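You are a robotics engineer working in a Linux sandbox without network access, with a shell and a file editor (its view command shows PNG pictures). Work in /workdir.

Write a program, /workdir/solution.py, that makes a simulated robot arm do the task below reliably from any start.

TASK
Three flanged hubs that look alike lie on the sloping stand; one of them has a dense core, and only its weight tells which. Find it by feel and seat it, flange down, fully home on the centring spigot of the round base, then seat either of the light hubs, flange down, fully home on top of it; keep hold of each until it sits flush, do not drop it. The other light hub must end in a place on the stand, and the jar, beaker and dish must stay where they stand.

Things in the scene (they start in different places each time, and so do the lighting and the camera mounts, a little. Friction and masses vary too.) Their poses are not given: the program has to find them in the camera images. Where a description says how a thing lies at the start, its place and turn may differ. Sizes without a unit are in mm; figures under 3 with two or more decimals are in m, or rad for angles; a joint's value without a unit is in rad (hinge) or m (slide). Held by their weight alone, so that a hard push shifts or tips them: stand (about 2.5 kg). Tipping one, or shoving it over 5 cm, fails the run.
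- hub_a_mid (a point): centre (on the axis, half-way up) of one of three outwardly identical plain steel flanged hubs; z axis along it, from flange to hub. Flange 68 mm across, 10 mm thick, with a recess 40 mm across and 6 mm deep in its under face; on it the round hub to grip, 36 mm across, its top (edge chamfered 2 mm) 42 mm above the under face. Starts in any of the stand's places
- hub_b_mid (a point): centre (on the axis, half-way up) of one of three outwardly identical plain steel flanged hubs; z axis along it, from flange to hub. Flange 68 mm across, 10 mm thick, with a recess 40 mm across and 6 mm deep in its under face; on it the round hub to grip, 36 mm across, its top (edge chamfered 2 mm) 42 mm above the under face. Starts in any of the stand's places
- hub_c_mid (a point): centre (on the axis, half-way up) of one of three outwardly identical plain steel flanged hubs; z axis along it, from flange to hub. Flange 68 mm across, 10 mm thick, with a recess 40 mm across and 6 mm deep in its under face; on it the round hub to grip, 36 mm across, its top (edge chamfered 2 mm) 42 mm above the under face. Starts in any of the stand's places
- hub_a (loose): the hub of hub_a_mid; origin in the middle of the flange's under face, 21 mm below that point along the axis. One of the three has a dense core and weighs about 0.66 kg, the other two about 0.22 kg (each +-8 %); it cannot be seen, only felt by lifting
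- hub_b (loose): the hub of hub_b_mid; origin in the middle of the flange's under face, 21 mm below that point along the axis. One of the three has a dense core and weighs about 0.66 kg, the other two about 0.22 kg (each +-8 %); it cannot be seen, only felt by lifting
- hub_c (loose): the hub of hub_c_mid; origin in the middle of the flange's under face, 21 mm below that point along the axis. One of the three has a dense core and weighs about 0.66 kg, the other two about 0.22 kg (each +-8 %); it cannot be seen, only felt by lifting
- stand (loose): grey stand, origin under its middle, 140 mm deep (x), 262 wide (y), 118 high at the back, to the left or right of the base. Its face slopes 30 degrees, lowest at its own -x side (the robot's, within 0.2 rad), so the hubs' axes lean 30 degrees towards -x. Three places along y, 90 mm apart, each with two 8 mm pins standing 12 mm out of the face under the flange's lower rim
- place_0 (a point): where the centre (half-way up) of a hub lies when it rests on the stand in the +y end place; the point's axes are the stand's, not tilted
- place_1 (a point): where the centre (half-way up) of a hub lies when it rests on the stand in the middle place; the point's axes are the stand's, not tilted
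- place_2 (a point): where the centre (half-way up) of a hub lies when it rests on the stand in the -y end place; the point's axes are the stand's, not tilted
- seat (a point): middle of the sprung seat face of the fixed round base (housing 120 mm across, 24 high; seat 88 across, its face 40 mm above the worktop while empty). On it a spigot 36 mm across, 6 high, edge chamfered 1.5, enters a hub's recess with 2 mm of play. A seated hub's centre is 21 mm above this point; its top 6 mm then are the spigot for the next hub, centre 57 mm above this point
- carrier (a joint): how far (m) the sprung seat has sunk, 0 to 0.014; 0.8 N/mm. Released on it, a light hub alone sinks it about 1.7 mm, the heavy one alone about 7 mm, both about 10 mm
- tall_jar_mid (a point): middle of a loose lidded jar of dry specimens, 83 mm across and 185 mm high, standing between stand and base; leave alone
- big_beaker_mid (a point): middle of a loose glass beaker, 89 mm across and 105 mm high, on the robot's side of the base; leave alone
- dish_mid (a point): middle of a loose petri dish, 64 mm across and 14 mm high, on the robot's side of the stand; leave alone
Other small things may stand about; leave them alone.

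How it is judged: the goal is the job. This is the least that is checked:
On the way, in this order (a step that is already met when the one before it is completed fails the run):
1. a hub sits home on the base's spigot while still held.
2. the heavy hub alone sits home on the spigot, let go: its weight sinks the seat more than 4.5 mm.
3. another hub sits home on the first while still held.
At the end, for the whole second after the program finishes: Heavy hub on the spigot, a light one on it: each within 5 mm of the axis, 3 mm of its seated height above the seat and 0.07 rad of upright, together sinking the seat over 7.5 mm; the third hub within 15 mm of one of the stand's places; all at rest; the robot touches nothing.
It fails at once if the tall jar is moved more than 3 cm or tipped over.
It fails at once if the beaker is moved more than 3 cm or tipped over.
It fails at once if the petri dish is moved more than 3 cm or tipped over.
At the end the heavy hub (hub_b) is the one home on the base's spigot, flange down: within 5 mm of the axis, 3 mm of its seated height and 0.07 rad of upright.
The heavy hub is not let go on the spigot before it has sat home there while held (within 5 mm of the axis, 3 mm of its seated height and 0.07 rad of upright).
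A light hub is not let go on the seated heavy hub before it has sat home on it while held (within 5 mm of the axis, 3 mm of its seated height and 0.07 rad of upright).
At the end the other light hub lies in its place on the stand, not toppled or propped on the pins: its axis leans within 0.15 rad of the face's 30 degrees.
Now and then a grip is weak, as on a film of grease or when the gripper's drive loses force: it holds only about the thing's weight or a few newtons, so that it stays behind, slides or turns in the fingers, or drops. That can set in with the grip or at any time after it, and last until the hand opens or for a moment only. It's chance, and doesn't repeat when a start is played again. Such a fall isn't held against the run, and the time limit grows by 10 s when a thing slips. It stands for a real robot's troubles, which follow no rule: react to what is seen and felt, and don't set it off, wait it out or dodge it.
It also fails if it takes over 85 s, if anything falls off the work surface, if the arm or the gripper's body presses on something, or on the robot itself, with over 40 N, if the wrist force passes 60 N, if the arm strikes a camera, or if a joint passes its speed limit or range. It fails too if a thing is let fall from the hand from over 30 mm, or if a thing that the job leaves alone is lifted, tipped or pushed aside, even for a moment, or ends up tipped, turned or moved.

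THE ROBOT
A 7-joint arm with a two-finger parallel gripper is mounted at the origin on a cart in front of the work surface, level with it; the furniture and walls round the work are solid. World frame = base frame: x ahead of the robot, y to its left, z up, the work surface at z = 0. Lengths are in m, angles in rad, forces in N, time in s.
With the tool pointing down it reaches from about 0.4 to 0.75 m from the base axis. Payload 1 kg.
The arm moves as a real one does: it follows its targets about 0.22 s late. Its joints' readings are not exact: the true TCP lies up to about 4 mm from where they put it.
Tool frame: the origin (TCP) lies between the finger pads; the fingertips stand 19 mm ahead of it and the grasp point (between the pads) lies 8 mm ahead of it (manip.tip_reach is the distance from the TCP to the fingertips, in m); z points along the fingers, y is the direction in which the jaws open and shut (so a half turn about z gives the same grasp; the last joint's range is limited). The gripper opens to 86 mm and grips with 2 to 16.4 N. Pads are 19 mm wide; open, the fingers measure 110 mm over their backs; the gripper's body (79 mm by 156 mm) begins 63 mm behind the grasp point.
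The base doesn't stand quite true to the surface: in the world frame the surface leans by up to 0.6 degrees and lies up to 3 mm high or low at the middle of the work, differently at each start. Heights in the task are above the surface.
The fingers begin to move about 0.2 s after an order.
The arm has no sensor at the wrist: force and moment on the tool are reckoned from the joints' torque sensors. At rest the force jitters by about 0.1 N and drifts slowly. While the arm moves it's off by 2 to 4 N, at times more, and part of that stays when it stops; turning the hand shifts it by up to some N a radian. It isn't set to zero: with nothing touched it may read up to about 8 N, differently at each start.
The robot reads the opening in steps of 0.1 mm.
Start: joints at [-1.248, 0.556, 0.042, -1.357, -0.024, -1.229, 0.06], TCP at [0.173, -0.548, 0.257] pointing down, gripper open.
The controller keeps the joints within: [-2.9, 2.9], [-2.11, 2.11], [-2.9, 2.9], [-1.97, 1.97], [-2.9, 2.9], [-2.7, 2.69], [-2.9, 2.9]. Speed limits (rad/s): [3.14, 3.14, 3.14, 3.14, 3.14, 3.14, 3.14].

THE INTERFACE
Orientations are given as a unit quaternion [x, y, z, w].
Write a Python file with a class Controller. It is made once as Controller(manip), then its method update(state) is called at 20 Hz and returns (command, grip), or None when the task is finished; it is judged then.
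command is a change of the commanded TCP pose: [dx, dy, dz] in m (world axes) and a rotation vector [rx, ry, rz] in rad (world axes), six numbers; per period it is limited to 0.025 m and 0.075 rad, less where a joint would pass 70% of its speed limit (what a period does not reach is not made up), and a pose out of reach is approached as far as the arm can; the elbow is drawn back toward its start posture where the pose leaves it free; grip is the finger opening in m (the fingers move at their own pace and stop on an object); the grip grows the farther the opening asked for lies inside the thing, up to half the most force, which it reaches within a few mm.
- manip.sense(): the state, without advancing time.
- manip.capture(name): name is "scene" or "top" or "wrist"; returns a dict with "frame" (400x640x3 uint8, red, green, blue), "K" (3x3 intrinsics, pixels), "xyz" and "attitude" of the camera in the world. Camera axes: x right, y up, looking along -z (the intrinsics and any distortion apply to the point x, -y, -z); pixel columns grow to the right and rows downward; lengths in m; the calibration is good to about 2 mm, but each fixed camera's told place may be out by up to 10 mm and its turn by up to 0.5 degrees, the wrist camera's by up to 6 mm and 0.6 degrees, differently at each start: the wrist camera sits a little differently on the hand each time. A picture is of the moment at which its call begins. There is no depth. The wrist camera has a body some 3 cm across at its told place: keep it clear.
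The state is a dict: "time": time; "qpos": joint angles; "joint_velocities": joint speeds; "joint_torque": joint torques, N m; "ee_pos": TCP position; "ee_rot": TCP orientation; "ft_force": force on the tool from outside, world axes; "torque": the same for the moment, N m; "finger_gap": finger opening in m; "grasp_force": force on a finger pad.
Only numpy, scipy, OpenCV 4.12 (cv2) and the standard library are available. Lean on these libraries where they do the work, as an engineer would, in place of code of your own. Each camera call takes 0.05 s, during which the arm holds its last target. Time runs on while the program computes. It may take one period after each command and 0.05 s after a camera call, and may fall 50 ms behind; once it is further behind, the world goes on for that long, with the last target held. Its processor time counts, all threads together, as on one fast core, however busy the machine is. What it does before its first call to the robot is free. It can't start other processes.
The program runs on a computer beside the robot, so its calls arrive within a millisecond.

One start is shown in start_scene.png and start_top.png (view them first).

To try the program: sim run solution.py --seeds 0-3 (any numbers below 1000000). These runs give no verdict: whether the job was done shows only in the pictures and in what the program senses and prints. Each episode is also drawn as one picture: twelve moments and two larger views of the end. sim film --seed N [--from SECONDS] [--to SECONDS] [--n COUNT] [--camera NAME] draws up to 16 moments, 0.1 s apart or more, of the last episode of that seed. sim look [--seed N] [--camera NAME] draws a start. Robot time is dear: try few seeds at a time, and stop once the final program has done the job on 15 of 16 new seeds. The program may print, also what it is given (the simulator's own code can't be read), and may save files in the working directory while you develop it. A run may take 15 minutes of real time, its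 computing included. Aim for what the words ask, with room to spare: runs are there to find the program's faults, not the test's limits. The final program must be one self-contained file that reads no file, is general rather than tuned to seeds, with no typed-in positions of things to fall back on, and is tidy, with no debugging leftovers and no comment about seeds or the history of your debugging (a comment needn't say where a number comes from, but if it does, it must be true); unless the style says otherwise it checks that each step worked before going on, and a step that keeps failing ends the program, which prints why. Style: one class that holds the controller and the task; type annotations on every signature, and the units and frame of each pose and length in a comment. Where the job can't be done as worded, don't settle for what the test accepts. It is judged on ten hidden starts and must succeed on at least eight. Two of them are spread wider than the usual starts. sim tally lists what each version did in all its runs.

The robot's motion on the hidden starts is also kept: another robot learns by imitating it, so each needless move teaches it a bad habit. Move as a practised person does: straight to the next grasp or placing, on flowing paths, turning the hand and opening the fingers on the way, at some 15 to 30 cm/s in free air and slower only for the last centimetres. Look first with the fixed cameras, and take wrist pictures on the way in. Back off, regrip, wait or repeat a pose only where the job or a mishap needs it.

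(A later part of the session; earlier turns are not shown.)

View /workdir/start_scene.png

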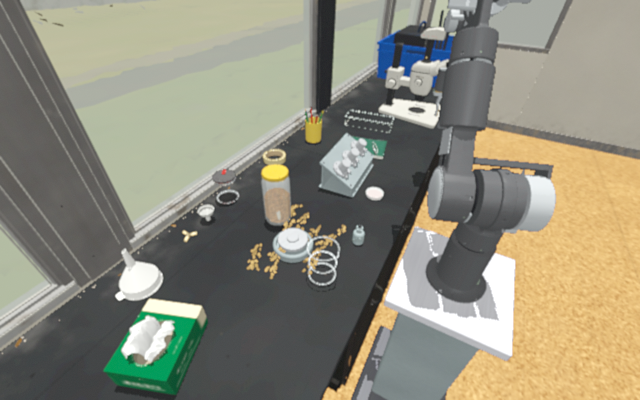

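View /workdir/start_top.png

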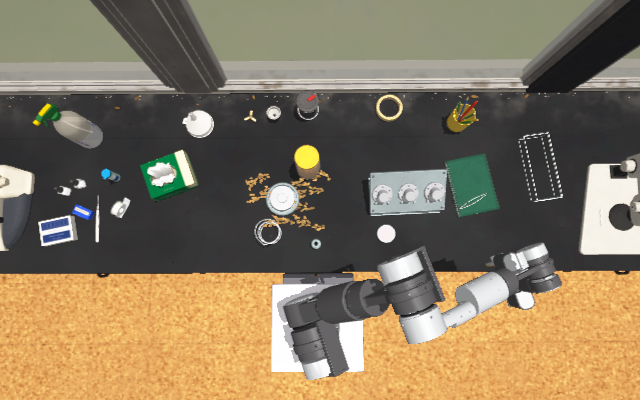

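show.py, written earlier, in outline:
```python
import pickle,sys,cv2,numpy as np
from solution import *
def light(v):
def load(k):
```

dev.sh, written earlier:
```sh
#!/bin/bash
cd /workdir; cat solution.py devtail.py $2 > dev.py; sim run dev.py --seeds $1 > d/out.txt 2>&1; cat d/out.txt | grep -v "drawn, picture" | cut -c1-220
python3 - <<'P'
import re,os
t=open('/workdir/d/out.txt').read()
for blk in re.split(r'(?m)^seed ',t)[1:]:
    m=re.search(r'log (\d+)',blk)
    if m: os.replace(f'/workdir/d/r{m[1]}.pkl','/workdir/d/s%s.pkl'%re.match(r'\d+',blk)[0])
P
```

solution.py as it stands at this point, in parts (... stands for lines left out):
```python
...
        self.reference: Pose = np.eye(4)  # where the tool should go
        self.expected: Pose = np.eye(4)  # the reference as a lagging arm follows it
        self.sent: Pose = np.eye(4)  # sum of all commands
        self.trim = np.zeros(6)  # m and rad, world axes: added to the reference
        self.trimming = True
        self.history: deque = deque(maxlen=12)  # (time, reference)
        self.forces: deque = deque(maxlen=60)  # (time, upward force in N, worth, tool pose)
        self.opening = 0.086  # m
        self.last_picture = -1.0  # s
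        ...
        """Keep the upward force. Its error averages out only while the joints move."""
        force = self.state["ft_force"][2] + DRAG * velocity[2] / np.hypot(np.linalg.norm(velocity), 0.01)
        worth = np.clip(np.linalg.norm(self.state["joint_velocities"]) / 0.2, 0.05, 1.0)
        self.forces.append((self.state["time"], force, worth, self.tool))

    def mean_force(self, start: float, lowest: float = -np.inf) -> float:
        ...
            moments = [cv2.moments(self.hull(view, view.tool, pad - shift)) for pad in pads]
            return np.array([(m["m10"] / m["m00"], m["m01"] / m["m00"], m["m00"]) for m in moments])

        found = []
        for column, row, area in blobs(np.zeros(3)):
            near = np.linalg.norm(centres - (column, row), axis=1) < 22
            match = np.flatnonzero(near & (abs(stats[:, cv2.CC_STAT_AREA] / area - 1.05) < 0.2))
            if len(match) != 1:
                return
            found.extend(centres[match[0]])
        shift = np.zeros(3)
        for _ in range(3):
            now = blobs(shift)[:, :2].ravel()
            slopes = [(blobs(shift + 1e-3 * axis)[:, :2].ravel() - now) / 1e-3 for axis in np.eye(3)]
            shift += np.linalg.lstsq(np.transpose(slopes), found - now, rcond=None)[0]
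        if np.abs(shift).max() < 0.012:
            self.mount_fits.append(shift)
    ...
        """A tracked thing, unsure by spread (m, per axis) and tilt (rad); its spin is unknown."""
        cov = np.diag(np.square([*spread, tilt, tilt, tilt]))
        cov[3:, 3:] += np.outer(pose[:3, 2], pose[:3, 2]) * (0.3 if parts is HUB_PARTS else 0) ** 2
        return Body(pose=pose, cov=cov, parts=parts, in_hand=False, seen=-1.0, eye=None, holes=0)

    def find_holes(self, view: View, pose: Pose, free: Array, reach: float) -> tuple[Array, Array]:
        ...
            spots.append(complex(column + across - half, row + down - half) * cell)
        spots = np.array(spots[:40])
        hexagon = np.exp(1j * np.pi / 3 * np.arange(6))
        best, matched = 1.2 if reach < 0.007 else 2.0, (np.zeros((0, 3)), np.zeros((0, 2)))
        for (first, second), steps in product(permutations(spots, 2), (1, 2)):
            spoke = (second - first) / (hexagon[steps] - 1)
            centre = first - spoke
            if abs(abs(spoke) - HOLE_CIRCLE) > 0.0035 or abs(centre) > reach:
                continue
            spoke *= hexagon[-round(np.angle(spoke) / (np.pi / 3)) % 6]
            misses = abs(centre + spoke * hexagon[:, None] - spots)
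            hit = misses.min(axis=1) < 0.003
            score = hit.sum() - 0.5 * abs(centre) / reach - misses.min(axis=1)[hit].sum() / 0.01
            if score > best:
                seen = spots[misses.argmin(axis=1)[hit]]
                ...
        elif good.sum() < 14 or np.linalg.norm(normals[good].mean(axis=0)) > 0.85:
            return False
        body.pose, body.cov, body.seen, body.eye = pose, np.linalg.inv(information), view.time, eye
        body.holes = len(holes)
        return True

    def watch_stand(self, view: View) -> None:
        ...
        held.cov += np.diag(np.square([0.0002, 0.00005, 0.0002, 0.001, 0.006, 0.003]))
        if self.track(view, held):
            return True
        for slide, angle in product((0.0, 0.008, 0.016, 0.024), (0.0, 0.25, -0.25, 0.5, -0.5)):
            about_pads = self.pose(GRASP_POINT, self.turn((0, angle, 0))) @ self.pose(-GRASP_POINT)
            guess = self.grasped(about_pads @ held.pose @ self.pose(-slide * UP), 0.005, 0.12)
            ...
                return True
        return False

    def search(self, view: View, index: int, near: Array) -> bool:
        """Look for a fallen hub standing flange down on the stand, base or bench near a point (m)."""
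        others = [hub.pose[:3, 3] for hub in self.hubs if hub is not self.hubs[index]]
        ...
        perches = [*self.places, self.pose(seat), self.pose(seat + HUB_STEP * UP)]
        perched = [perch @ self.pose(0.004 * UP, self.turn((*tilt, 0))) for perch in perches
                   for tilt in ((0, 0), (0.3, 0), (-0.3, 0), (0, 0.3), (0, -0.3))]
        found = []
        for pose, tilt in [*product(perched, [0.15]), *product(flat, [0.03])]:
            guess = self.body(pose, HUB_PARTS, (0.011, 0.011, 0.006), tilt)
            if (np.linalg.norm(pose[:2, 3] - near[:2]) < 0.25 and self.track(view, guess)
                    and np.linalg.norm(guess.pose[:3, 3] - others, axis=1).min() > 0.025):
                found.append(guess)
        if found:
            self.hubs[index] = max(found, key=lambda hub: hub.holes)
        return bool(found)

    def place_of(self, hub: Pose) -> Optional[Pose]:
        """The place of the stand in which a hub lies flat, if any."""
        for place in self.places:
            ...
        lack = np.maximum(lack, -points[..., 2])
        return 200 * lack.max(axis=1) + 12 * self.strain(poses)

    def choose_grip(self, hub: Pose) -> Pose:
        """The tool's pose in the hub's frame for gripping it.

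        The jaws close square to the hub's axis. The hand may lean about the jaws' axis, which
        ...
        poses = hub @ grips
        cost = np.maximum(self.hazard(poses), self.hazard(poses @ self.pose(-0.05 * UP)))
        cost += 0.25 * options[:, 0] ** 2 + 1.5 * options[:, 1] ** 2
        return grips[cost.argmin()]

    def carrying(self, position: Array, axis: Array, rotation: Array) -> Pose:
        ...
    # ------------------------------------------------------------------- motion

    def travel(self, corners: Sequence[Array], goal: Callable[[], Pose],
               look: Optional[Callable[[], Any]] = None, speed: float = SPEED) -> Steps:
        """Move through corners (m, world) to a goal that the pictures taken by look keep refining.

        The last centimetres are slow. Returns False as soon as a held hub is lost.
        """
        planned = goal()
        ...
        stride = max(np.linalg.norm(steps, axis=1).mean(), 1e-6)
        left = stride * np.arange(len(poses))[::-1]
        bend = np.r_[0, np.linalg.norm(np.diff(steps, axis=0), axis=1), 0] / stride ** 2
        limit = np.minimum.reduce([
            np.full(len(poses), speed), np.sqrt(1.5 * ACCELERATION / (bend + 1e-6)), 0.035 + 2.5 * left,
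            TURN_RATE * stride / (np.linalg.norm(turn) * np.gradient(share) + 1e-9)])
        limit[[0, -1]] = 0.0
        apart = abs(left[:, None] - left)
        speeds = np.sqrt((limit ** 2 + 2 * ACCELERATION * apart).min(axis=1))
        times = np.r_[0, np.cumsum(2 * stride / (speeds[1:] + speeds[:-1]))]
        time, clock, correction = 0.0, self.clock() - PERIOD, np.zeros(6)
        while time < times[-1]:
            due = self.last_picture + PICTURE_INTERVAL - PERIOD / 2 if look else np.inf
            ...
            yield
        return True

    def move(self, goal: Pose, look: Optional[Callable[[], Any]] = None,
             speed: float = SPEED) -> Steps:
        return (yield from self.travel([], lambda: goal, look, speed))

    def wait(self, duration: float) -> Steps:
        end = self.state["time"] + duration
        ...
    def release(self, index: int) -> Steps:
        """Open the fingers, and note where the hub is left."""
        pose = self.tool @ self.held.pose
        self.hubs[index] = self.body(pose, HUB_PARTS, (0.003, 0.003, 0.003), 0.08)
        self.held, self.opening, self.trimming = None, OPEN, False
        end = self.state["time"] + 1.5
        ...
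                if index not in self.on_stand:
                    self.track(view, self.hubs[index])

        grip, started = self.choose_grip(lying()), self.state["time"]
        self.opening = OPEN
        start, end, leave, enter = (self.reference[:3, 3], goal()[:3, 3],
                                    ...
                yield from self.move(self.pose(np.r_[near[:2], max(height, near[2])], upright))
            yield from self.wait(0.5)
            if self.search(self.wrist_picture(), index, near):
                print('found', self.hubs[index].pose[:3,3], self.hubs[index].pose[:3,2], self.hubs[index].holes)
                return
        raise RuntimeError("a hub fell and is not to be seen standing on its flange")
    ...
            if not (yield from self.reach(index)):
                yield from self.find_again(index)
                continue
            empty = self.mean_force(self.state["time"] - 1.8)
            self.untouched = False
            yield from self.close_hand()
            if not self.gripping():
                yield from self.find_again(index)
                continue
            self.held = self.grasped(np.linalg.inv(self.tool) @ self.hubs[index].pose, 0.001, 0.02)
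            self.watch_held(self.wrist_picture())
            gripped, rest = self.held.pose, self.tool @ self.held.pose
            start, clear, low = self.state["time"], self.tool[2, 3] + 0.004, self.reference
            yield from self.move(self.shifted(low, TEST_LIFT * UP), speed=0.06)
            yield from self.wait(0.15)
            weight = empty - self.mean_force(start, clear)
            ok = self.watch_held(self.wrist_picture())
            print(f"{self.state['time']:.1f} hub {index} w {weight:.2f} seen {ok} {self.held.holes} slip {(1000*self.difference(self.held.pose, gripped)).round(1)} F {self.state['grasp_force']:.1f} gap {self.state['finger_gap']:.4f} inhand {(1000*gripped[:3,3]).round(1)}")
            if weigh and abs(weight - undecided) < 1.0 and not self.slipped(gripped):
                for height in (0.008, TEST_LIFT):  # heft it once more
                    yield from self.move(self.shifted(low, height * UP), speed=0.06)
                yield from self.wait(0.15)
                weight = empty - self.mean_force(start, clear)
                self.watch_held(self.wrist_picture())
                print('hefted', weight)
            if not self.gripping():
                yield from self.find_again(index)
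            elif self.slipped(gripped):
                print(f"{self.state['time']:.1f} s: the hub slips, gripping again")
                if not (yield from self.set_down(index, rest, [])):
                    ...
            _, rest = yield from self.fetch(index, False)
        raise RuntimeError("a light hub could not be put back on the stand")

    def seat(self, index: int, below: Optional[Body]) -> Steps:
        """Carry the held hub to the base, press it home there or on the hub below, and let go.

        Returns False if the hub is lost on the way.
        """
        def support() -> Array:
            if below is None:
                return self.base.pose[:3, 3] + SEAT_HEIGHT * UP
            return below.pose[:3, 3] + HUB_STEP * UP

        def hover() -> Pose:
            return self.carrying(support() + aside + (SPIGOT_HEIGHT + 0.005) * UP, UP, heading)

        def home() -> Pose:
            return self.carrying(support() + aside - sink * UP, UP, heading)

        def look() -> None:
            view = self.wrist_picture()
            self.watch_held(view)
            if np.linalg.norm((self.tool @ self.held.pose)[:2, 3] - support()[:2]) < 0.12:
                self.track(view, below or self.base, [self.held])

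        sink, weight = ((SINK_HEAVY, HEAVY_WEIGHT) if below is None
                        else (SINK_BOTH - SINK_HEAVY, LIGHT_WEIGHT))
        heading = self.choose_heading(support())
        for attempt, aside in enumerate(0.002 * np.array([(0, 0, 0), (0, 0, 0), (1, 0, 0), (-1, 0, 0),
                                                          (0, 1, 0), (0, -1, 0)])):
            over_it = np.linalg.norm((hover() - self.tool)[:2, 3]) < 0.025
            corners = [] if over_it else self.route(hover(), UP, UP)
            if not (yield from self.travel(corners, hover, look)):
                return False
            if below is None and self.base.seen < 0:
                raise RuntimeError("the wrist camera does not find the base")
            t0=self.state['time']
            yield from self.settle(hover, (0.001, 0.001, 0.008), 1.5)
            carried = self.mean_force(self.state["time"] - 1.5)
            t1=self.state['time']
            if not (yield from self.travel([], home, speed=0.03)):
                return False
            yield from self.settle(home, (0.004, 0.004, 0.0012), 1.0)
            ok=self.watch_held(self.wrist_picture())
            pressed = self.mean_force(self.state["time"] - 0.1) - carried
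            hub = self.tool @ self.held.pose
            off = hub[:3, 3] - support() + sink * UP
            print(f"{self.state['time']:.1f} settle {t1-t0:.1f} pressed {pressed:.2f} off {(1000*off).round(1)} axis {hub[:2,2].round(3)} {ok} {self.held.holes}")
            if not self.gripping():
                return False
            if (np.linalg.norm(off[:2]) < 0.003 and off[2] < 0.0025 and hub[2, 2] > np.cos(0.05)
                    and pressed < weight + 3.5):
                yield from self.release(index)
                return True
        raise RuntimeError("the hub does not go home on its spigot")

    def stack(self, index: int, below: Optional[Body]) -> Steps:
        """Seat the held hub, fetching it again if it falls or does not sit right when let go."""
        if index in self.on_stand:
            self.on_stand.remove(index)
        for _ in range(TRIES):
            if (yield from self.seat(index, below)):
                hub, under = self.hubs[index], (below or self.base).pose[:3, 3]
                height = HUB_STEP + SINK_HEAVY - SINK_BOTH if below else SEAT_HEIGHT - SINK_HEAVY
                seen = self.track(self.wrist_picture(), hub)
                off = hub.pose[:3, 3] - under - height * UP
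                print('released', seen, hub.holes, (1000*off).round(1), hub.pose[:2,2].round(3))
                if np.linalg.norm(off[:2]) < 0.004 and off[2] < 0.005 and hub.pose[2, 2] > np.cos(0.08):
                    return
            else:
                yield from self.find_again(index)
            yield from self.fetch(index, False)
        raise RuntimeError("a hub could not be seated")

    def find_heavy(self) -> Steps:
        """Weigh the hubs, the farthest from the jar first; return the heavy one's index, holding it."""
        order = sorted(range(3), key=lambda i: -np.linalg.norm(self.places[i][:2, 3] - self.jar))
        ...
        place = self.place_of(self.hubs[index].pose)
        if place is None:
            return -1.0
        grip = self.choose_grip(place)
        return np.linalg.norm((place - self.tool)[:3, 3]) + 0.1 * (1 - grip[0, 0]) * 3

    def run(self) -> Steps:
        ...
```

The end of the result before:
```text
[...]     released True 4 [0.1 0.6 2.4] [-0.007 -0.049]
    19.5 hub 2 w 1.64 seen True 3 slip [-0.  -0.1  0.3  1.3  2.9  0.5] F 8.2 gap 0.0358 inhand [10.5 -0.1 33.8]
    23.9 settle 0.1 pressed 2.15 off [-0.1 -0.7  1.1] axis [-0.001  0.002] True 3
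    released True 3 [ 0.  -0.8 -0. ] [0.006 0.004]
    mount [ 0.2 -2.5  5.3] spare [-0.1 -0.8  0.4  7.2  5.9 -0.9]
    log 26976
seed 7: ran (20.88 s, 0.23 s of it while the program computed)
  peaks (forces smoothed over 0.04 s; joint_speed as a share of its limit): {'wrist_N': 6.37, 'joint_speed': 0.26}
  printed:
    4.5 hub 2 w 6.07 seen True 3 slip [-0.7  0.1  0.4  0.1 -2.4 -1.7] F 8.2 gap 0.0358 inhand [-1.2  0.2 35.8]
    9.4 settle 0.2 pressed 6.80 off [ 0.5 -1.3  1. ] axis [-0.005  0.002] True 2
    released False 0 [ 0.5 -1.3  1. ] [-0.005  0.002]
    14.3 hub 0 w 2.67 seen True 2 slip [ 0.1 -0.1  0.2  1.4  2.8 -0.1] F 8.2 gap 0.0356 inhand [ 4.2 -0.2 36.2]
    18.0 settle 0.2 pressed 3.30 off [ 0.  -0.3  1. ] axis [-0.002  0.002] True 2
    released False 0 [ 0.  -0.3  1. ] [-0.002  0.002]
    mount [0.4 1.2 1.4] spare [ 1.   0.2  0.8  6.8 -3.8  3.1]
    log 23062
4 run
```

```bash
cd /workdir; cat > multi.py <<'E'
from show import *
I=[]
for a in sys.argv[1:]:
    k,ts=a.split(':');d=load(k);T=np.array([v.time for v in d['V']])
    for t in ts.split(','): I.append(draw(d,int(abs(T-float(t)).argmin()),2,(150,450,90,330)))
while len(I)%3: I.append(I[0]*0)
cv2.imwrite('d/W.png',np.vstack([np.hstack(I[i:i+3]) for i in range(0,len(I),3)])[...,::-1])
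E
python3 multi.py 5:16.2,16.6,24.2 6:14.2,14.6,22.6 7:9.4,9.8,16.7 4:49.9,50.5,51.6; python3 fp.py 7
```

View /workdir/d/W.png

View /workdir/d/F.png

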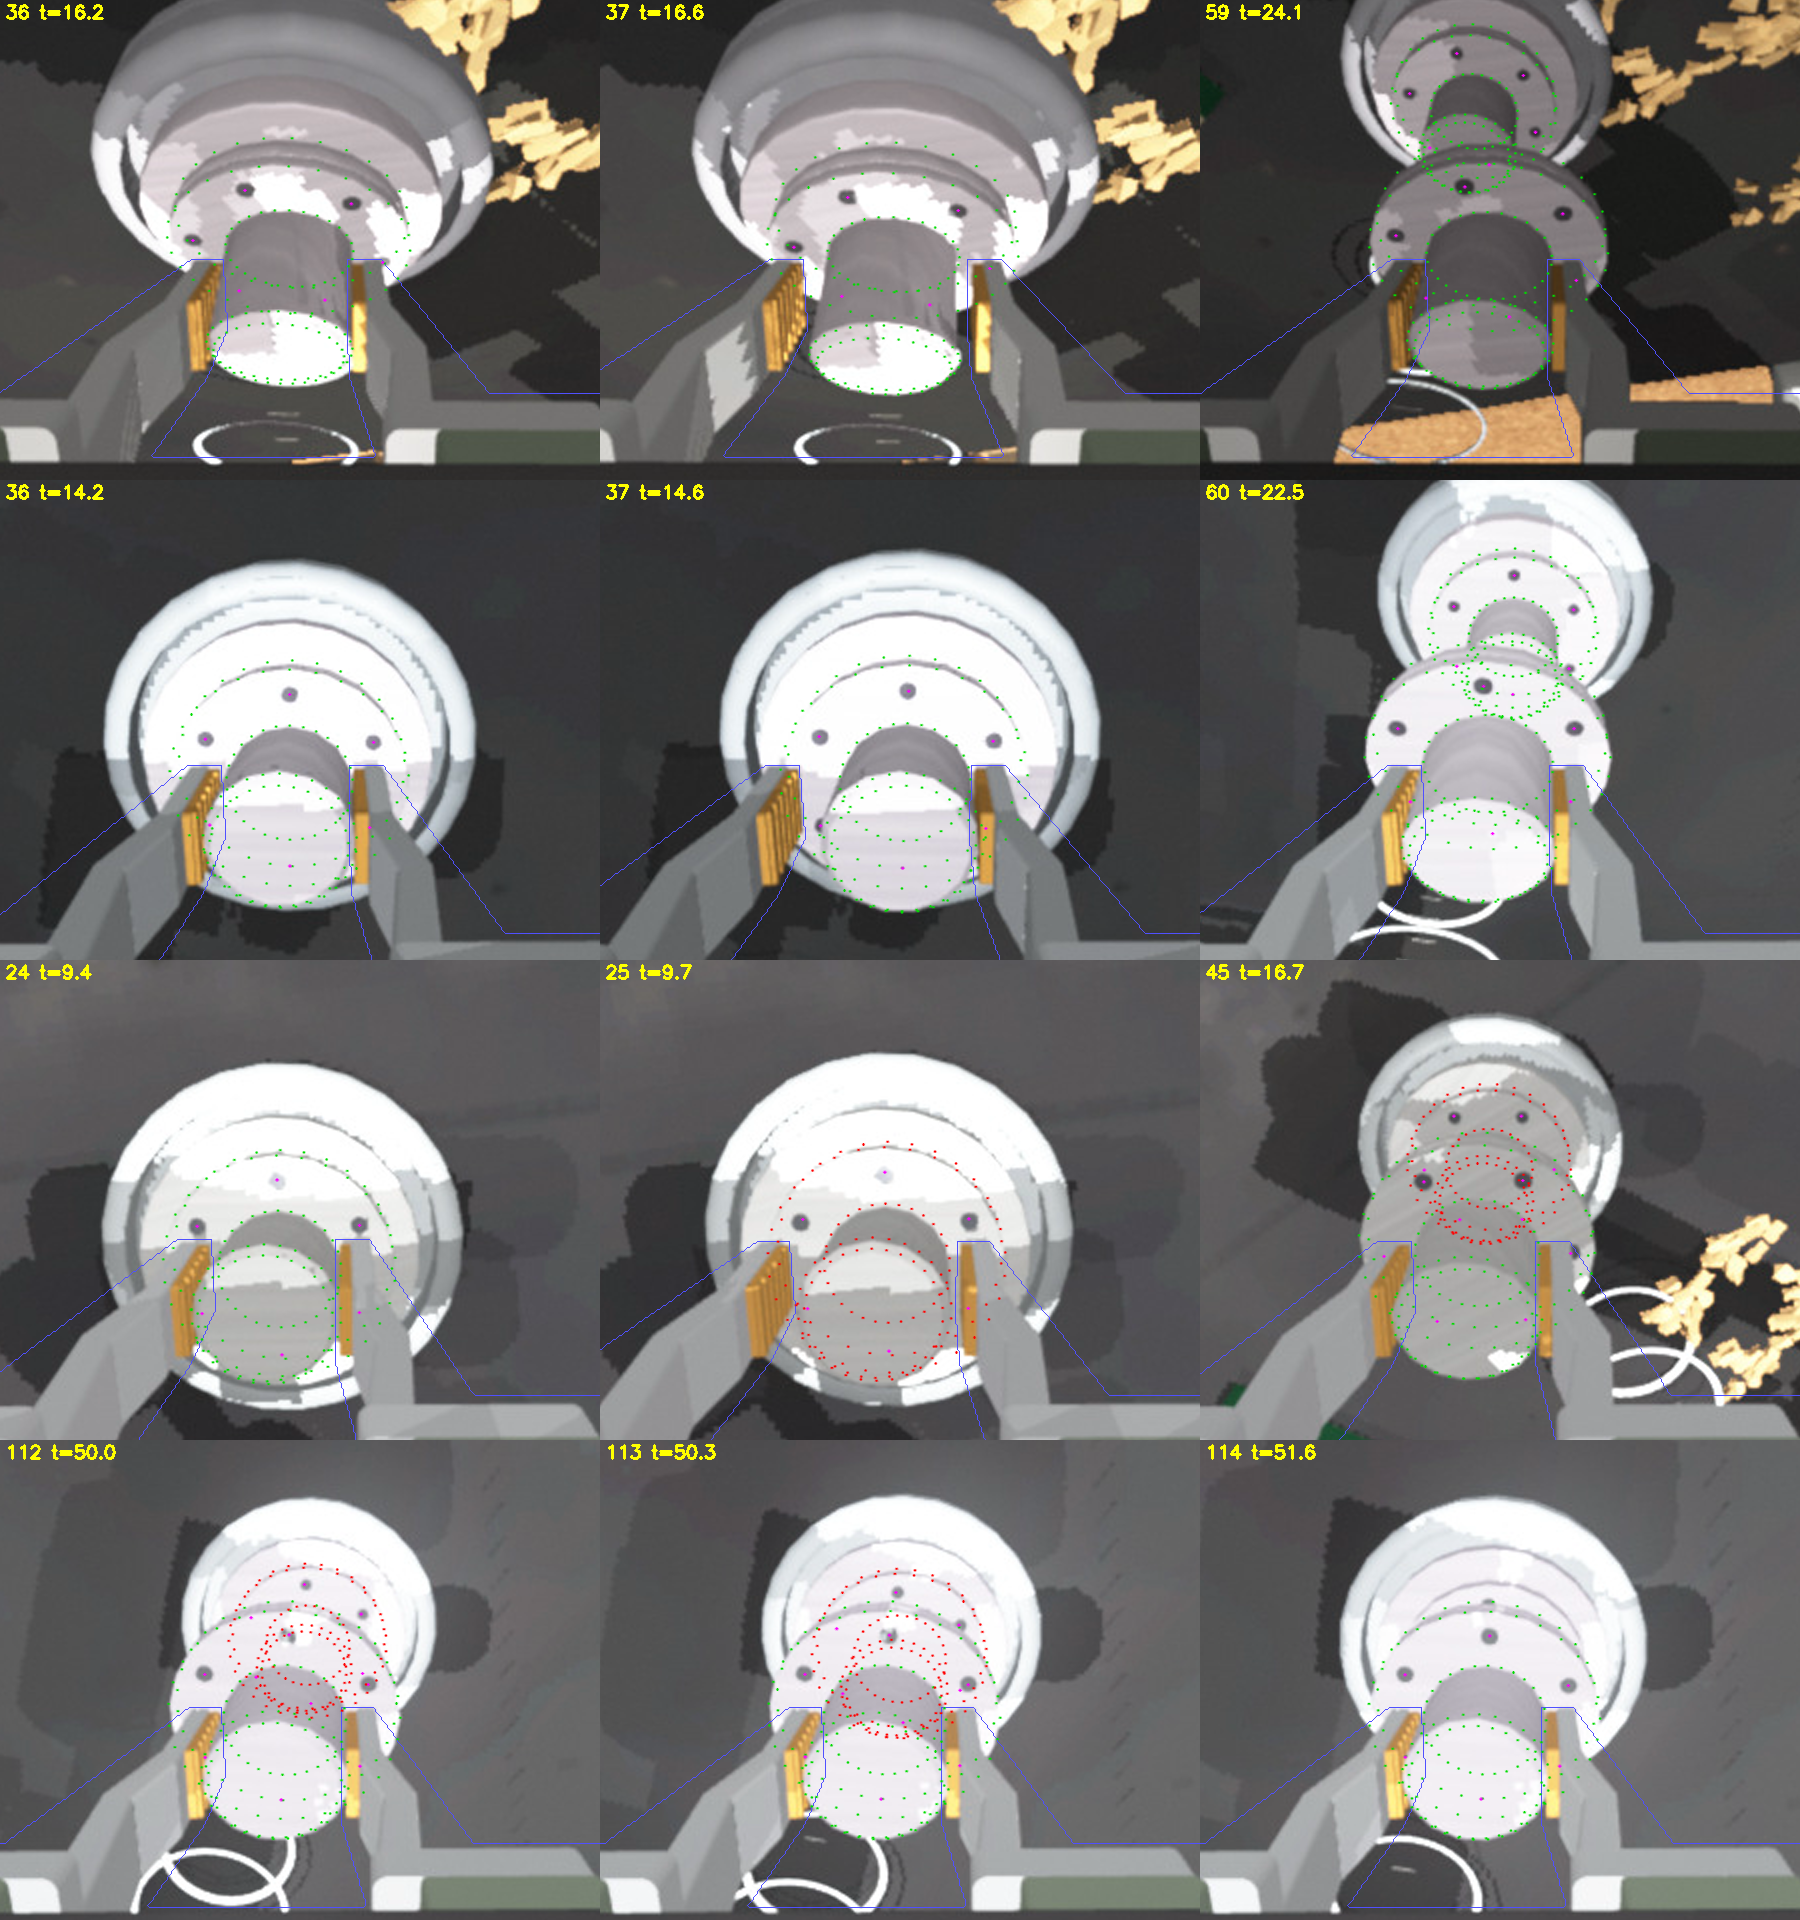

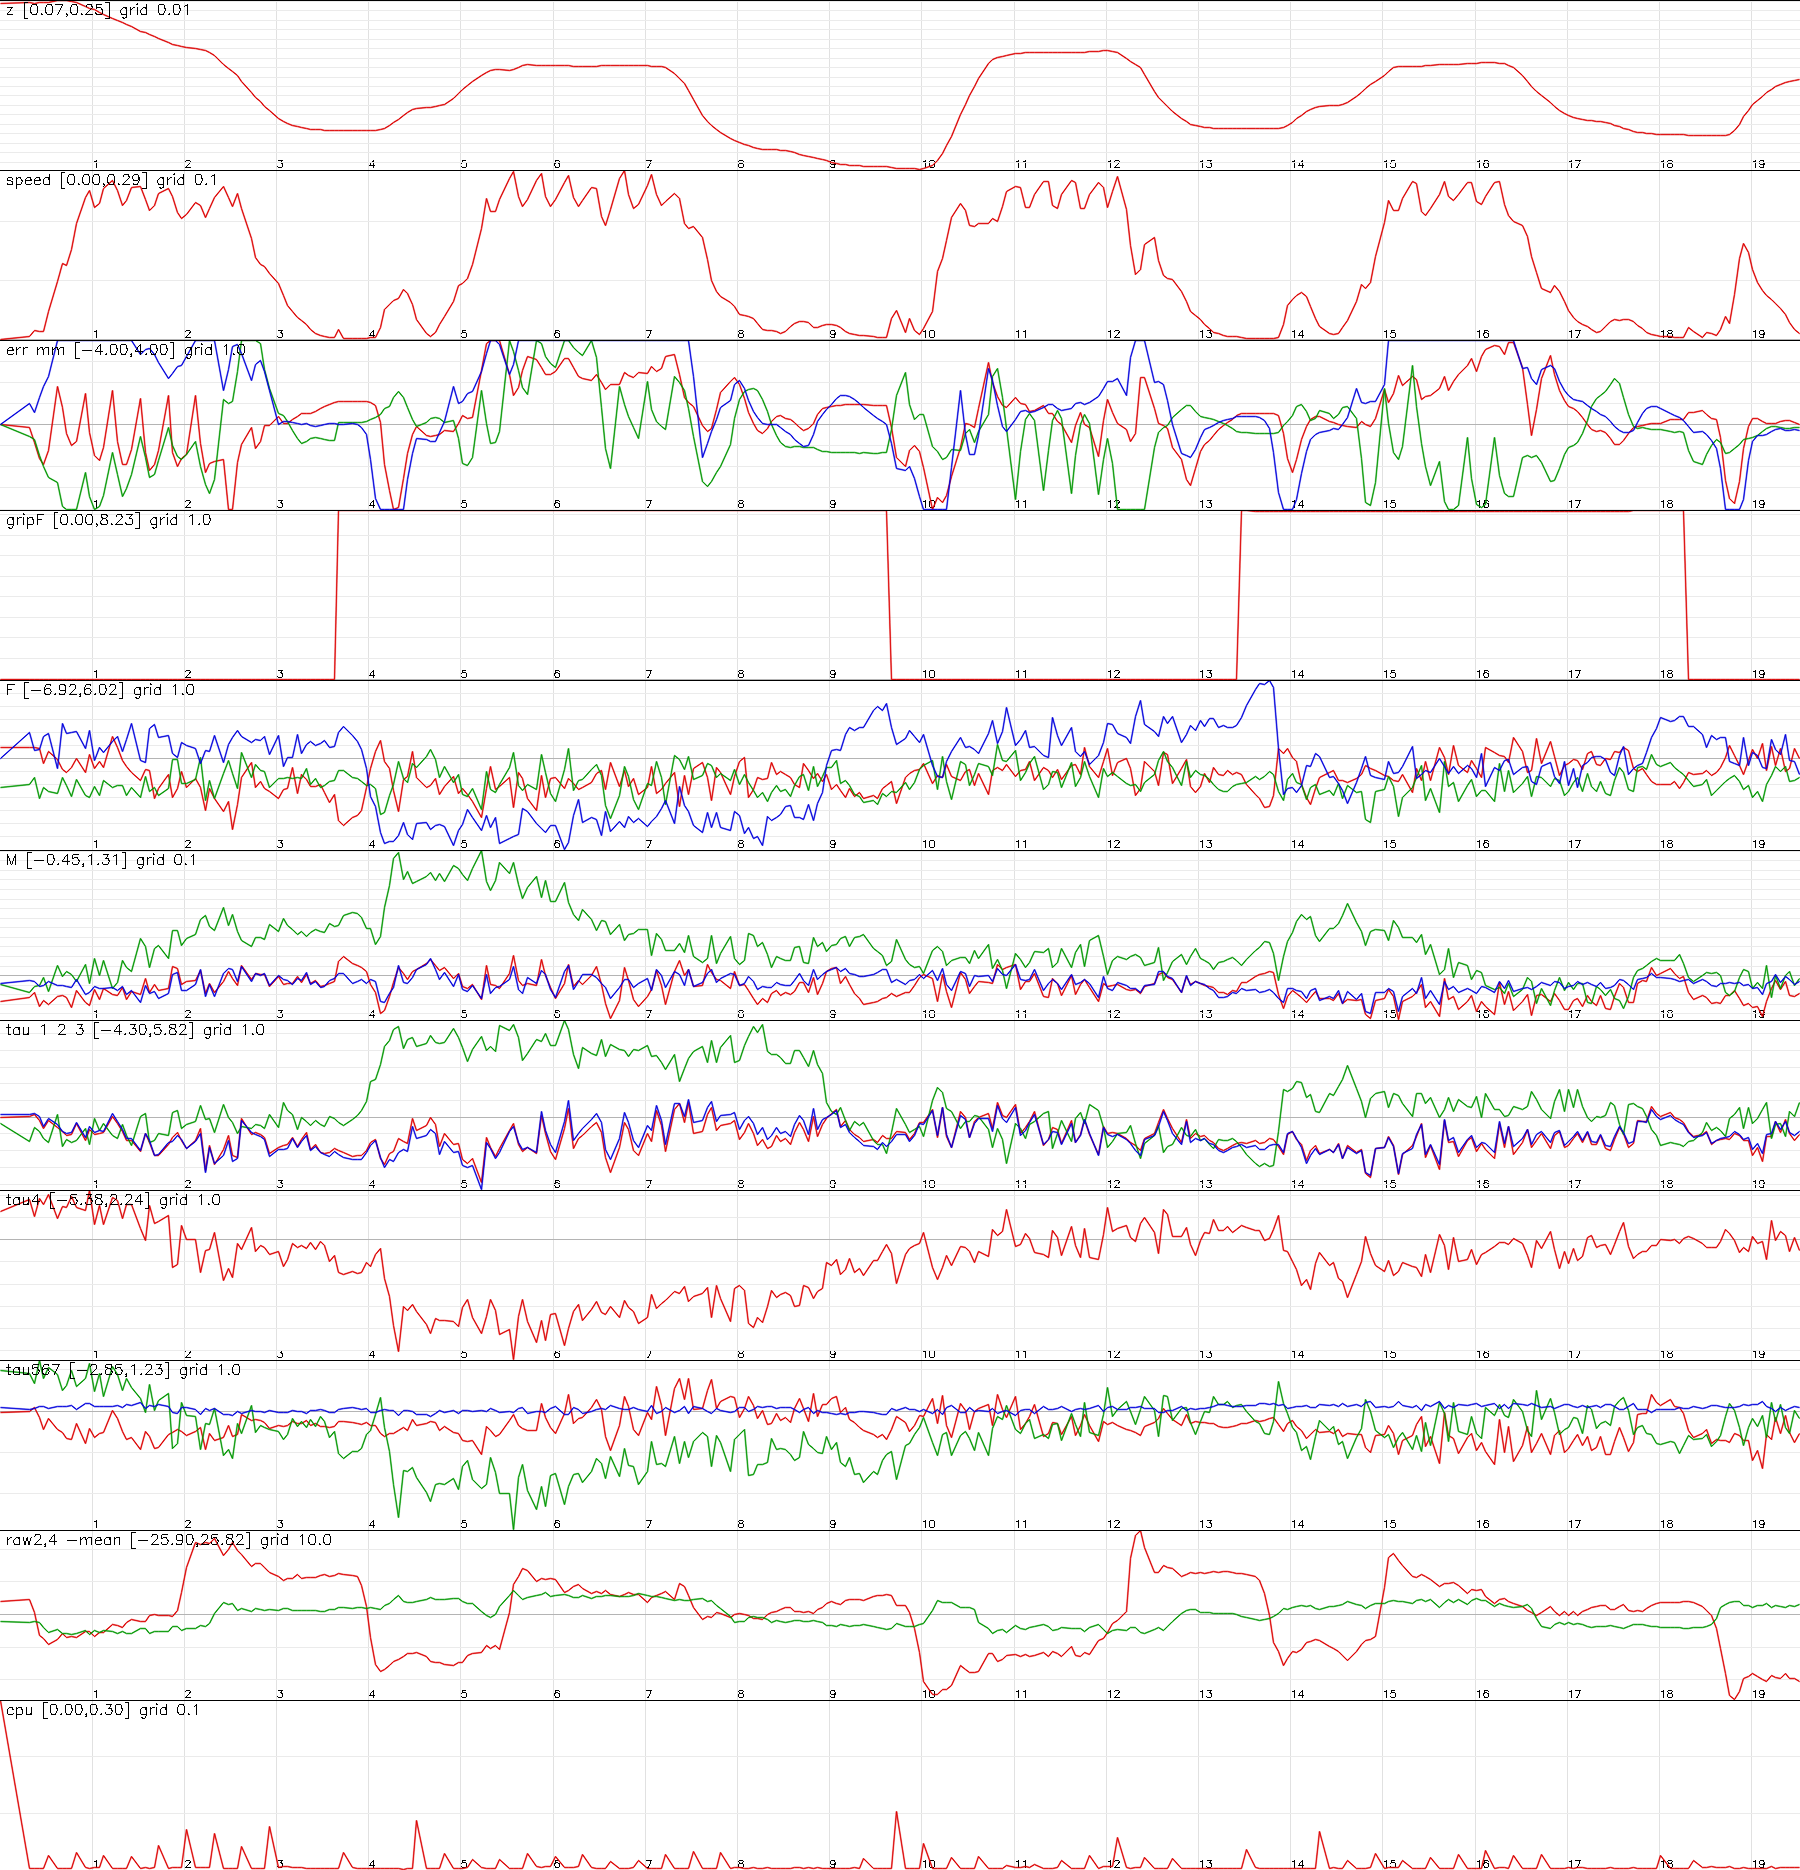

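```bash
cd /workdir; cat > ed.py <<'E'
s=open('solution.py').read()
def rep(a,b):
    global s
    assert s.count(a)==1,(s.count(a),a)
    s=s.replace(a,b)
def between(a,b,new):
    global s
    i=s.index(a);j=s.index(b,i) if b else len(s)
    s=s[:i]+new+s[j:]
def save(): open('solution.py','w').write(s)
E
python3 - <<'E'
from ed import *
rep("deque(maxlen=60)  # (time, upward force in N, worth, tool pose)","deque(maxlen=400)  # readings of the upward force")
between("        self.forces.append((self.state","    # -----",'''        self.forces.append(SimpleNamespace(time=self.state["time"], force=force, worth=worth,
                                           tool=self.tool, empty=self.opening >= OPEN))

    def mean_force(self, counts: Callable[[SimpleNamespace], bool], enough: float = np.inf) -> float:
        """Upward force (N) over the latest readings that count, taken with the hand turned as now."""
        readings = [reading for reading in reversed(self.forces) if counts(reading)
                    and np.linalg.norm(reading.tool[:3, :3] - self.tool[:3, :3]) < 0.2]
        if not readings:
            return self.forces[-1].force
        forces, worths = np.transpose([(reading.force, reading.worth) for reading in readings])
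        return float(np.average(forces, weights=worths * (np.cumsum(worths) < enough)))

''')
rep("empty=self.opening >= OPEN))","empty=self.state[\"finger_gap\"] > 0.05))")
rep("""            empty = self.mean_force(self.state["time"] - 1.8)
""","""            empty = self.mean_force(lambda reading: reading.empty, enough=25)
""")
between("            start, clear, low =","            if not self.gripping():\n                yield from self.find_again(index)\n            elif",'''            start, clear, low = self.state["time"], self.tool[2, 3] + 0.004, self.reference
            weight = None
            for heights in ((TEST_LIFT,), (0.008, TEST_LIFT)):  # the second heft only if in doubt
                if weigh:
                    for height in heights:
                        yield from self.move(self.shifted(low, height * UP), 0.06)
                    yield from self.wait(0.15)
                    weight = empty - self.mean_force(
                        lambda reading: reading.time > start and reading.tool[2, 3] > clear)
                else:
                    yield from self.move(self.shifted(low, 1.3 * TEST_LIFT * UP), 0.07, stop=False)
                ok = self.watch_held(self.wrist_picture())
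                print(f"{self.state['time']:.1f} hub {index} w {weight and round(weight,2)} seen {ok} {self.held.evidence} slip {(1000*self.difference(self.held.pose, gripped)).round(1)} F {self.state['grasp_force']:.1f} gap {self.state['finger_gap']:.4f} inhand {(1000*gripped[:3,3]).round(1)}")
                if not weigh or abs(weight - undecided) > 1.0 or self.slipped(gripped):
                    break
''')
rep('''    def move(self, goal: Pose, look: Optional[Callable[[], Any]] = None,
             speed: float = SPEED) -> Steps:
        return (yield from self.travel([], lambda: goal, look, speed))
''','''    def move(self, goal: Pose, speed: float = SPEED, stop: bool = True) -> Steps:
        yield from self.travel([], lambda: goal, None, speed, stop)
''')
rep("speed: float = SPEED) -> Steps:\n        \"\"\"Move through","speed: float = SPEED,\n               stop: bool = True) -> Steps:\n        \"\"\"Move through")
rep("The last centimetres are slow. Returns","The last centimetres are slow, unless the next move takes over without a stop.\n        Returns")
between("        limit = np.minimum.reduce","        apart =",'''        limit = np.minimum.reduce([
            np.full(len(poses), speed), np.sqrt(1.5 * ACCELERATION / (bend + 1e-6)),
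            TURN_RATE * stride / (np.linalg.norm(turn) * np.gradient(share) + 1e-9)])
        if stop:
            limit = np.minimum(limit, 0.035 + 2.5 * left) * (left > 0)
        limit[0] = max(self.velocity @ steps[0] / stride, 0.0)
        self.velocity = limit[-1] * steps[-1] / stride
''')
rep("        self.trim = np.zeros(6)","        self.velocity = np.zeros(3)  # m/s, world: of the reference when the last move ended\n        self.trim = np.zeros(6)")
# evidence
rep("        body.holes = len(holes)\n","        body.evidence = len(holes) + good[2 * len(holes):].sum() / 12\n")
rep("eye=None, holes=0)","eye=None, evidence=0.0)")
rep("key=lambda hub: hub.holes","key=lambda hub: hub.evidence")
rep("self.hubs[index].holes)","self.hubs[index].evidence)")
between("        for slide, angle in product((0.0, 0.008","    def search",'''        found = []
        for slide, angle in product((0.0, 0.008, 0.016, 0.024), (0.0, 0.25, -0.25, 0.5, -0.5)):
            about_pads = self.pose(GRASP_POINT, self.turn((0, angle, 0))) @ self.pose(-GRASP_POINT)
            guess = self.grasped(about_pads @ held.pose @ self.pose(-slide * UP), 0.004, 0.1)
            if self.track(view, guess) and guess.evidence >= 3:
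                found.append(guess)
                if guess.evidence > 4:
                    break
        self.held = max(found, key=lambda hub: hub.evidence, default=held)
        return bool(found)

''')
rep("best, matched = 1.2 if reach < 0.007 else 2.0, (","best, matched = 1.2 if reach < 0.015 else 2.0, (")
rep("""            spoke *= hexagon[-round(np.angle(spoke) / (np.pi / 3)) % 6]
""","""            spoke *= hexagon[-round(np.angle(spoke) / (np.pi / 3)) % 6]
""")
rep("score = hit.sum() - 0.5 * abs(centre) / reach - misses.min(axis=1)[hit].sum() / 0.01","score = (hit.sum() - 0.5 * abs(centre) / reach - abs(np.angle(spoke))\n                     - misses.min(axis=1)[hit].sum() / 0.01)")
rep("    def choose_grip(self, hub: Pose) -> Pose:\n        \"\"\"The tool's pose in the hub's frame for gripping it.","    def choose_grip(self, hub: Pose, spoke: Array) -> Pose:\n        \"\"\"The tool's pose in the hub's frame for gripping it; spoke points to a bolt hole (world).")
rep("""        return grips[cost.argmin()]""","""        hole = np.arctan2(spoke @ hub[:3, 1], spoke @ hub[:3, 0])
        cost += 0.15 * (np.cos(6 * (options[:, 0] - hole)) < -0.8)  # the fingers would hide two holes
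        return grips[cost.argmin()]""")
rep("grip, started = self.choose_grip(lying()), self.state[\"time\"]","grip, started = self.choose_grip(lying(), self.hubs[index].pose[:3, 0]), self.state[\"time\"]")
rep("""        grip = self.choose_grip(place)
        return np.linalg.norm((place - self.tool)[:3, 3]) + 0.1 * (1 - grip[0, 0]) * 3""","""        grip = self.choose_grip(place, place[:3, 0])
        return np.linalg.norm((place - self.tool)[:3, 3]) + 0.5 * (1 - grip[0, 0])""")
rep("self.hubs[index] = self.body(pose, HUB_PARTS, (0.003, 0.003, 0.003), 0.08)","self.hubs[index] = self.body(pose, HUB_PARTS, (0.0015, 0.0015, 0.002), 0.02)")
between("    def seat(","    def find_heavy",'''    def seat(self, index: int, below: Optional[Body]) -> Steps:
        """Carry the held hub to the base, press it home there or on the hub below, and let go.

        Returns False if the hub is lost on the way or does not stay home.
        """
        def home() -> Array:
            return self.base.pose[:3, 3] + from_base

        def hovering() -> Pose:
            return self.carrying(home() + aside + (sink + SPIGOT_HEIGHT + 0.005) * UP, UP, heading)

        def pressing() -> Pose:
            return self.carrying(home() + aside, UP, heading)

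        def look() -> None:
            view = self.wrist_picture()
            self.watch_held(view)
            if np.linalg.norm((self.tool @ self.held.pose)[:2, 3] - home()[:2]) < 0.12:
                self.track(view, self.base, [self.held] + [below] * (below is not None))

        def is_home(hub: Pose, slack: float) -> bool:
            off = hub[:3, 3] - home()
            print(f"{self.state['time']:.1f} off {(1000*off).round(1)} axis {hub[:2,2].round(3)}")
            return max(np.linalg.norm(off[:2]), off[2]) < slack and hub[2, 2] > np.cos(0.055)

        # from_base: m, world axes, from the base's origin to the origin of the seated hub
        if below is None:
            sink, weight, from_base = SINK_HEAVY, HEAVY_WEIGHT, (SEAT_HEIGHT - SINK_HEAVY) * UP
        else:
            sink, weight = SINK_BOTH - SINK_HEAVY, LIGHT_WEIGHT
            from_base = np.r_[0.7 * (below.pose - self.base.pose)[:2, 3],
                              SEAT_HEIGHT - SINK_BOTH + HUB_STEP]
        heading = self.choose_heading(home())
        for aside in 0.002 * np.array([(0, 0, 0), (0, 0, 0), (1, 0, 0), (-1, 0, 0), (0, 1, 0), (0, -1, 0)]):
            over_it = np.linalg.norm((hovering() - self.tool)[:2, 3]) < 0.025
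            corners = [] if over_it else self.route(hovering(), UP, UP)
            if not (yield from self.travel(corners, hovering, look)):
                return False
            if self.base.seen < 0:
                raise RuntimeError("the wrist camera does not find the base")
            yield from self.settle(hovering, (0.0012, 0.0012, 0.012), 1.5)
            carried = self.mean_force(lambda reading: not reading.empty, enough=25)
            if not (yield from self.travel([], pressing, speed=0.03)):
                return False
            yield from self.settle(pressing, (0.006, 0.006, 0.0015), 1.0)
            self.watch_held(self.wrist_picture())
            pressed = self.mean_force(lambda reading: reading.time > self.state["time"] - 0.12) - carried
            print('pressed', round(pressed,2), self.held.evidence, self.base.evidence)
            if not self.gripping():
                return False
            if is_home(self.tool @ self.held.pose, 0.003) and pressed < weight + 3.5:
                yield from self.release(index)
                self.track(self.wrist_picture(), self.hubs[index])
                return is_home(self.hubs[index].pose, 0.0045)
        raise RuntimeError("the hub does not go home on its spigot")

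    def stack(self, index: int, below: Optional[Body]) -> Steps:
        """Seat the held hub, fetching it again if it falls or does not sit right when let go."""
        self.on_stand.remove(index)
        for _ in range(TRIES):
            if (yield from self.seat(index, below)):
                self.base.parts = self.base_parts(SINK_HEAVY)
                return
            yield from self.find_again(index)
            yield from self.fetch(index, False)
        raise RuntimeError("a hub could not be seated")

''')
save()
E
cat > drop.py <<'E'

_B2=Controller
class Controller(_B2):
    """Test only: lets the hub go part-way through the carry."""
    def update(s,st):
        r=super().update(st)
        if r is None: return r
        if not hasattr(s,'frac'): s.frac=(s.key%97)/97*0.9+0.05; s.which=2-(s.key//97)%2; s.until=None
        if s.until is None and s.held is not None and len(s.on_stand)==s.which:
            y0=s.places[1][1,3];f=(st['ee_pos'][1]-y0)/(s.base.pose[1,3]-y0)
            if f>s.frac and st['ee_pos'][2]>0.15: s.until=st['time']+0.25; print('DROP at',round(st['time'],1),st['ee_pos'].round(3),'which',s.which,'frac',round(f,2))
        if s.until and st['time']<s.until: return r[0],0.0385
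        return r
E
./dev.sh 8-11 drop.py; ls -t pics | head -4
```

```text
seed 8: ran (29.56 s, 0.46 s of it while the program computed)
  peaks (forces smoothed over 0.04 s; joint_speed as a share of its limit): {'wrist_N': 7.2, 'joint_speed': 0.23}
  printed:
    6.7 hub 0 w 6.29 seen True 3.9166666666666665 slip [ 0.8 -0.  -0.2  2.1 10.6  1.4] F 8.2 gap 0.0358 inhand [ 3.2  0.4 34.2]
    DROP at 9.0 [ 0.629 -0.091  0.18 ] which 2 frac 0.59
    9.6 s: hub lost, looking for it
    found [ 6.35053471e-01 -1.79950837e-01 -3.59016847e-04] [ 0.00541362 -0.00786523  0.99995441] 8.083333333333332
    13.3 hub 0 w None seen True 6.083333333333333 slip [-0.   0.  -0.1 -0.  -7.5 -0.6] F 8.2 gap 0.0358 inhand [ 0.2  0.2 34.9]
    pressed 7.66 2.0 3.5
    16.6 off [ 0.6 -1.   1.2] axis [-0.005  0.003]
    16.9 off [ 0.9 -0.9  3.8] axis [-0.009  0.006]
    22.2 hub 1 w None seen True 3.5 slip [ 0.   0.  -0.  -1.   0.   0.2] F 8.2 gap 0.0358 inhand [ 8.1  0.2 34.5]
    pressed 2.4 5.25 3.5833333333333335
    26.7 off [-0.1 -0.4  1.5] axis [-0.001  0.002]
    27.0 off [-0.1 -0.5  3.4] axis [-0.002  0.01 ]
    mount [1.5 1.6 1.2] spare [ 0.8 -0.3  0.1 -1.   2.9  0.4]
    log 13636
seed 9: ran (37.91 s, 0.71 s of it while the program computed)
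  peaks (forces smoothed over 0.04 s; joint_speed as a share of its limit): {'wrist_N': 7.67, 'joint_speed': 0.5}
  printed:
    4.6 hub 2 w 1.16 seen True 3.0 slip [-0.1  0.   0.   0.8 -1.8 -1.1] F 8.2 gap 0.0358 inhand [-0.9  0.5 36.2]
    8.9 hub 1 w 1.73 seen True 3.0 slip [-0.  -0.   0.   0.7 -1.5  0.3] F 8.2 gap 0.0358 inhand [ 1.4  0.2 35.3]
    13.0 hub 0 w 6.34 seen True 4.916666666666667 slip [  1.    0.    1.1  -6.7 -14.8 -12.8] F 8.2 gap 0.0355 inhand [ 9.2 -0.1 34.2]
    DROP at 13.7 [ 0.458 -0.173  0.17 ] which 2 frac 0.25
    14.3 s: hub lost, looking for it
    found [ 0.50546619 -0.08169982 -0.00210201] [-0.00755282  0.01396856  0.99987391] 9.166666666666668
    18.5 hub 0 w None seen True 4.583333333333333 slip [ 0.3  0.1 19.7 -1.2  5.3 36. ] F 8.2 gap 0.0352 inhand [ 0.  -0.5 34. ]
    18.5 s: the hub slips, gripping again
    18.6 s: hub lost, looking for it
    found [ 0.50336249 -0.0812413  -0.00059067] [-0.00838729  0.00237743  0.999962  ] 8.083333333333334
    21.1 hub 0 w None seen True 4.666666666666666 slip [-0.2 -0.1 -0.   0.5 -6.8  1.5] F 8.2 gap 0.0355 inhand [ 0.2 -0.2 36. ]
    pressed 6.33 2.0 1.4166666666666667
    24.7 off [ 0.3 -1.3  1.5] axis [0.    0.003]
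    25.0 off [ 0.  -1.2  2.6] axis [-0.     0.007]
    31.0 hub 1 w None seen True 3.0 slip [ 1.2 -0.  -0.3 -0.8  8.2 -2.2] F 8.2 gap 0.0358 inhand [-0.3  0.2 34.4]
    pressed 4.17 3.8333333333333335 2.1666666666666665
    35.0 off [ 0.2 -0.6  1.2] axis [-0.002 -0.001]
    35.4 off [ 0.4 -0.7  2.5] axis [ 0.005 -0.015]
    mount [-0.2 -3.2  3.3] spare [  0.6  -0.3  -0.2 -12.6  -1.    1.6]
    log 20388
seed 10: ran (37.26 s, 0.51 s of it while the program computed)
  peaks (forces smoothed over 0.04 s; joint_speed as a share of its limit): {'wrist_N': 7.49, 'joint_speed': 0.28}
  printed:
    7.3 hub 0 w 1.86 seen True 3.25 slip [ 0.7 -0.  -0.1 -0.4  1.6 -2.8] F 8.2 gap 0.0358 inhand [-2.2  0.1 33.8]
    11.7 hub 1 w 1.92 seen True 2.0 slip [ 0.1  0.  -0.3  1.6  2.   0.7] F 8.2 gap 0.0359 inhand [ 2.  -0.  34.6]
    15.8 hub 2 w 5.87 seen True 3.4166666666666665 slip [ 0.5 -0.   0.3  2.2  2.2  5.1] F 8.2 gap 0.0358 inhand [ 7.3 -0.1 34.8]
    pressed 7.18 4.833333333333333 3.5833333333333335
    20.4 off [ 0.7 -0.1  1.6] axis [-0.002  0.   ]
    20.8 off [ 0.6 -0.1  2.5] axis [-0.001 -0.007]
    25.5 hub 1 w None seen True 2.0 slip [-0.   0.  -0.   0.2  0.1  0.3] F 8.2 gap 0.0359 inhand [ 1.7  0.6 35.6]
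    DROP at 27.6 [ 0.632 -0.06   0.224] which 1 frac 0.66
    28.1 s: hub lost, looking for it
    found [ 0.60334793 -0.16313626  0.00256328] [-0.00315853  0.00387758  0.99998749] 8.833333333333332
    31.7 hub 1 w None seen True 6.75 slip [ 0.4 -0.  -0.1  0.1  1.2 -1.6] F 8.2 gap 0.0358 inhand [ 0.2 -0.1 35.6]
    pressed 3.63 4.416666666666667 3.25
    34.4 off [ 0.2 -0.7  1.3] axis [-0.006 -0.   ]
    34.7 off [ 0.  -0.8  2.6] axis [-0.005 -0.003]
    mount [ 3.8  3.3 -3.2] spare [ 0.5  1.3  2.  12.4  4.  -6.4]
    log 33336
seed 11: ran (35.55 s, 0.8 s of it while the program computed)
  peaks (forces smoothed over 0.04 s; joint_speed as a share of its limit): {'wrist_N': 7.3, 'joint_speed': 0.29}
  printed:
    6.8 hub 0 w 2.97 seen True 3.1666666666666665 slip [ 1.  -0.1 -0.2  1.1  1.4 -0.6] F 8.2 gap 0.0358 inhand [-2.8  0.5 33.7]
    11.0 hub 1 w 5.89 seen True 3.0 slip [ -4.5  -0.    4.5   6.8 -95.8  81.7] F 8.2 gap 0.0356 inhand [ 1.6  0.4 35.1]
    11.0 s: the hub slips, gripping again
    13.8 hub 1 w 6.71 seen True 3.0 slip [-0.2  0.1  0.1 -1.9  6.4 16.4] F 8.2 gap 0.0355 inhand [ 2.9  0.4 35.2]
    pressed 6.81 3.5 3.5833333333333335
    18.1 off [ 0.5 -1.   1.5] axis [-0.006  0.005]
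    18.5 off [ 0.2 -0.8  3.2] axis [-0.005  0.008]
    23.4 hub 0 w None seen True 3.0833333333333335 slip [ 0.1 -0.  -0.2  1.  -2.2  1.2] F 8.2 gap 0.0358 inhand [-0.7  0.4 35.5]
    DROP at 24.7 [0.633 0.061 0.175] which 1 frac 0.24
    25.3 s: hub lost, looking for it
    found [ 0.6534126  -0.03137367 -0.001818  ] [-0.01042886 -0.00489002  0.99993366] 7.0
    29.3 hub 0 w None seen True 6.666666666666666 slip [-0.1  0.   0.  -0.4 -4.2  0.6] F 8.2 gap 0.0355 inhand [11.1 -0.  31.4]
    pressed 4.77 5.666666666666666 3.8333333333333335
    32.7 off [-0.1 -0.9  1.4] axis [0.004 0.005]
    33.0 off [-0.1 -1.1  1.7] axis [0.008 0.007]
    mount [ 5.1 -2.1 -2.6] spare [ 2.5 -1.2 -2.4 -7.7 -4.3  1.9]
    log 1469
4 run
film_26_11.png
film_26_10.png
film_26_9.png
film_26_8.png
```

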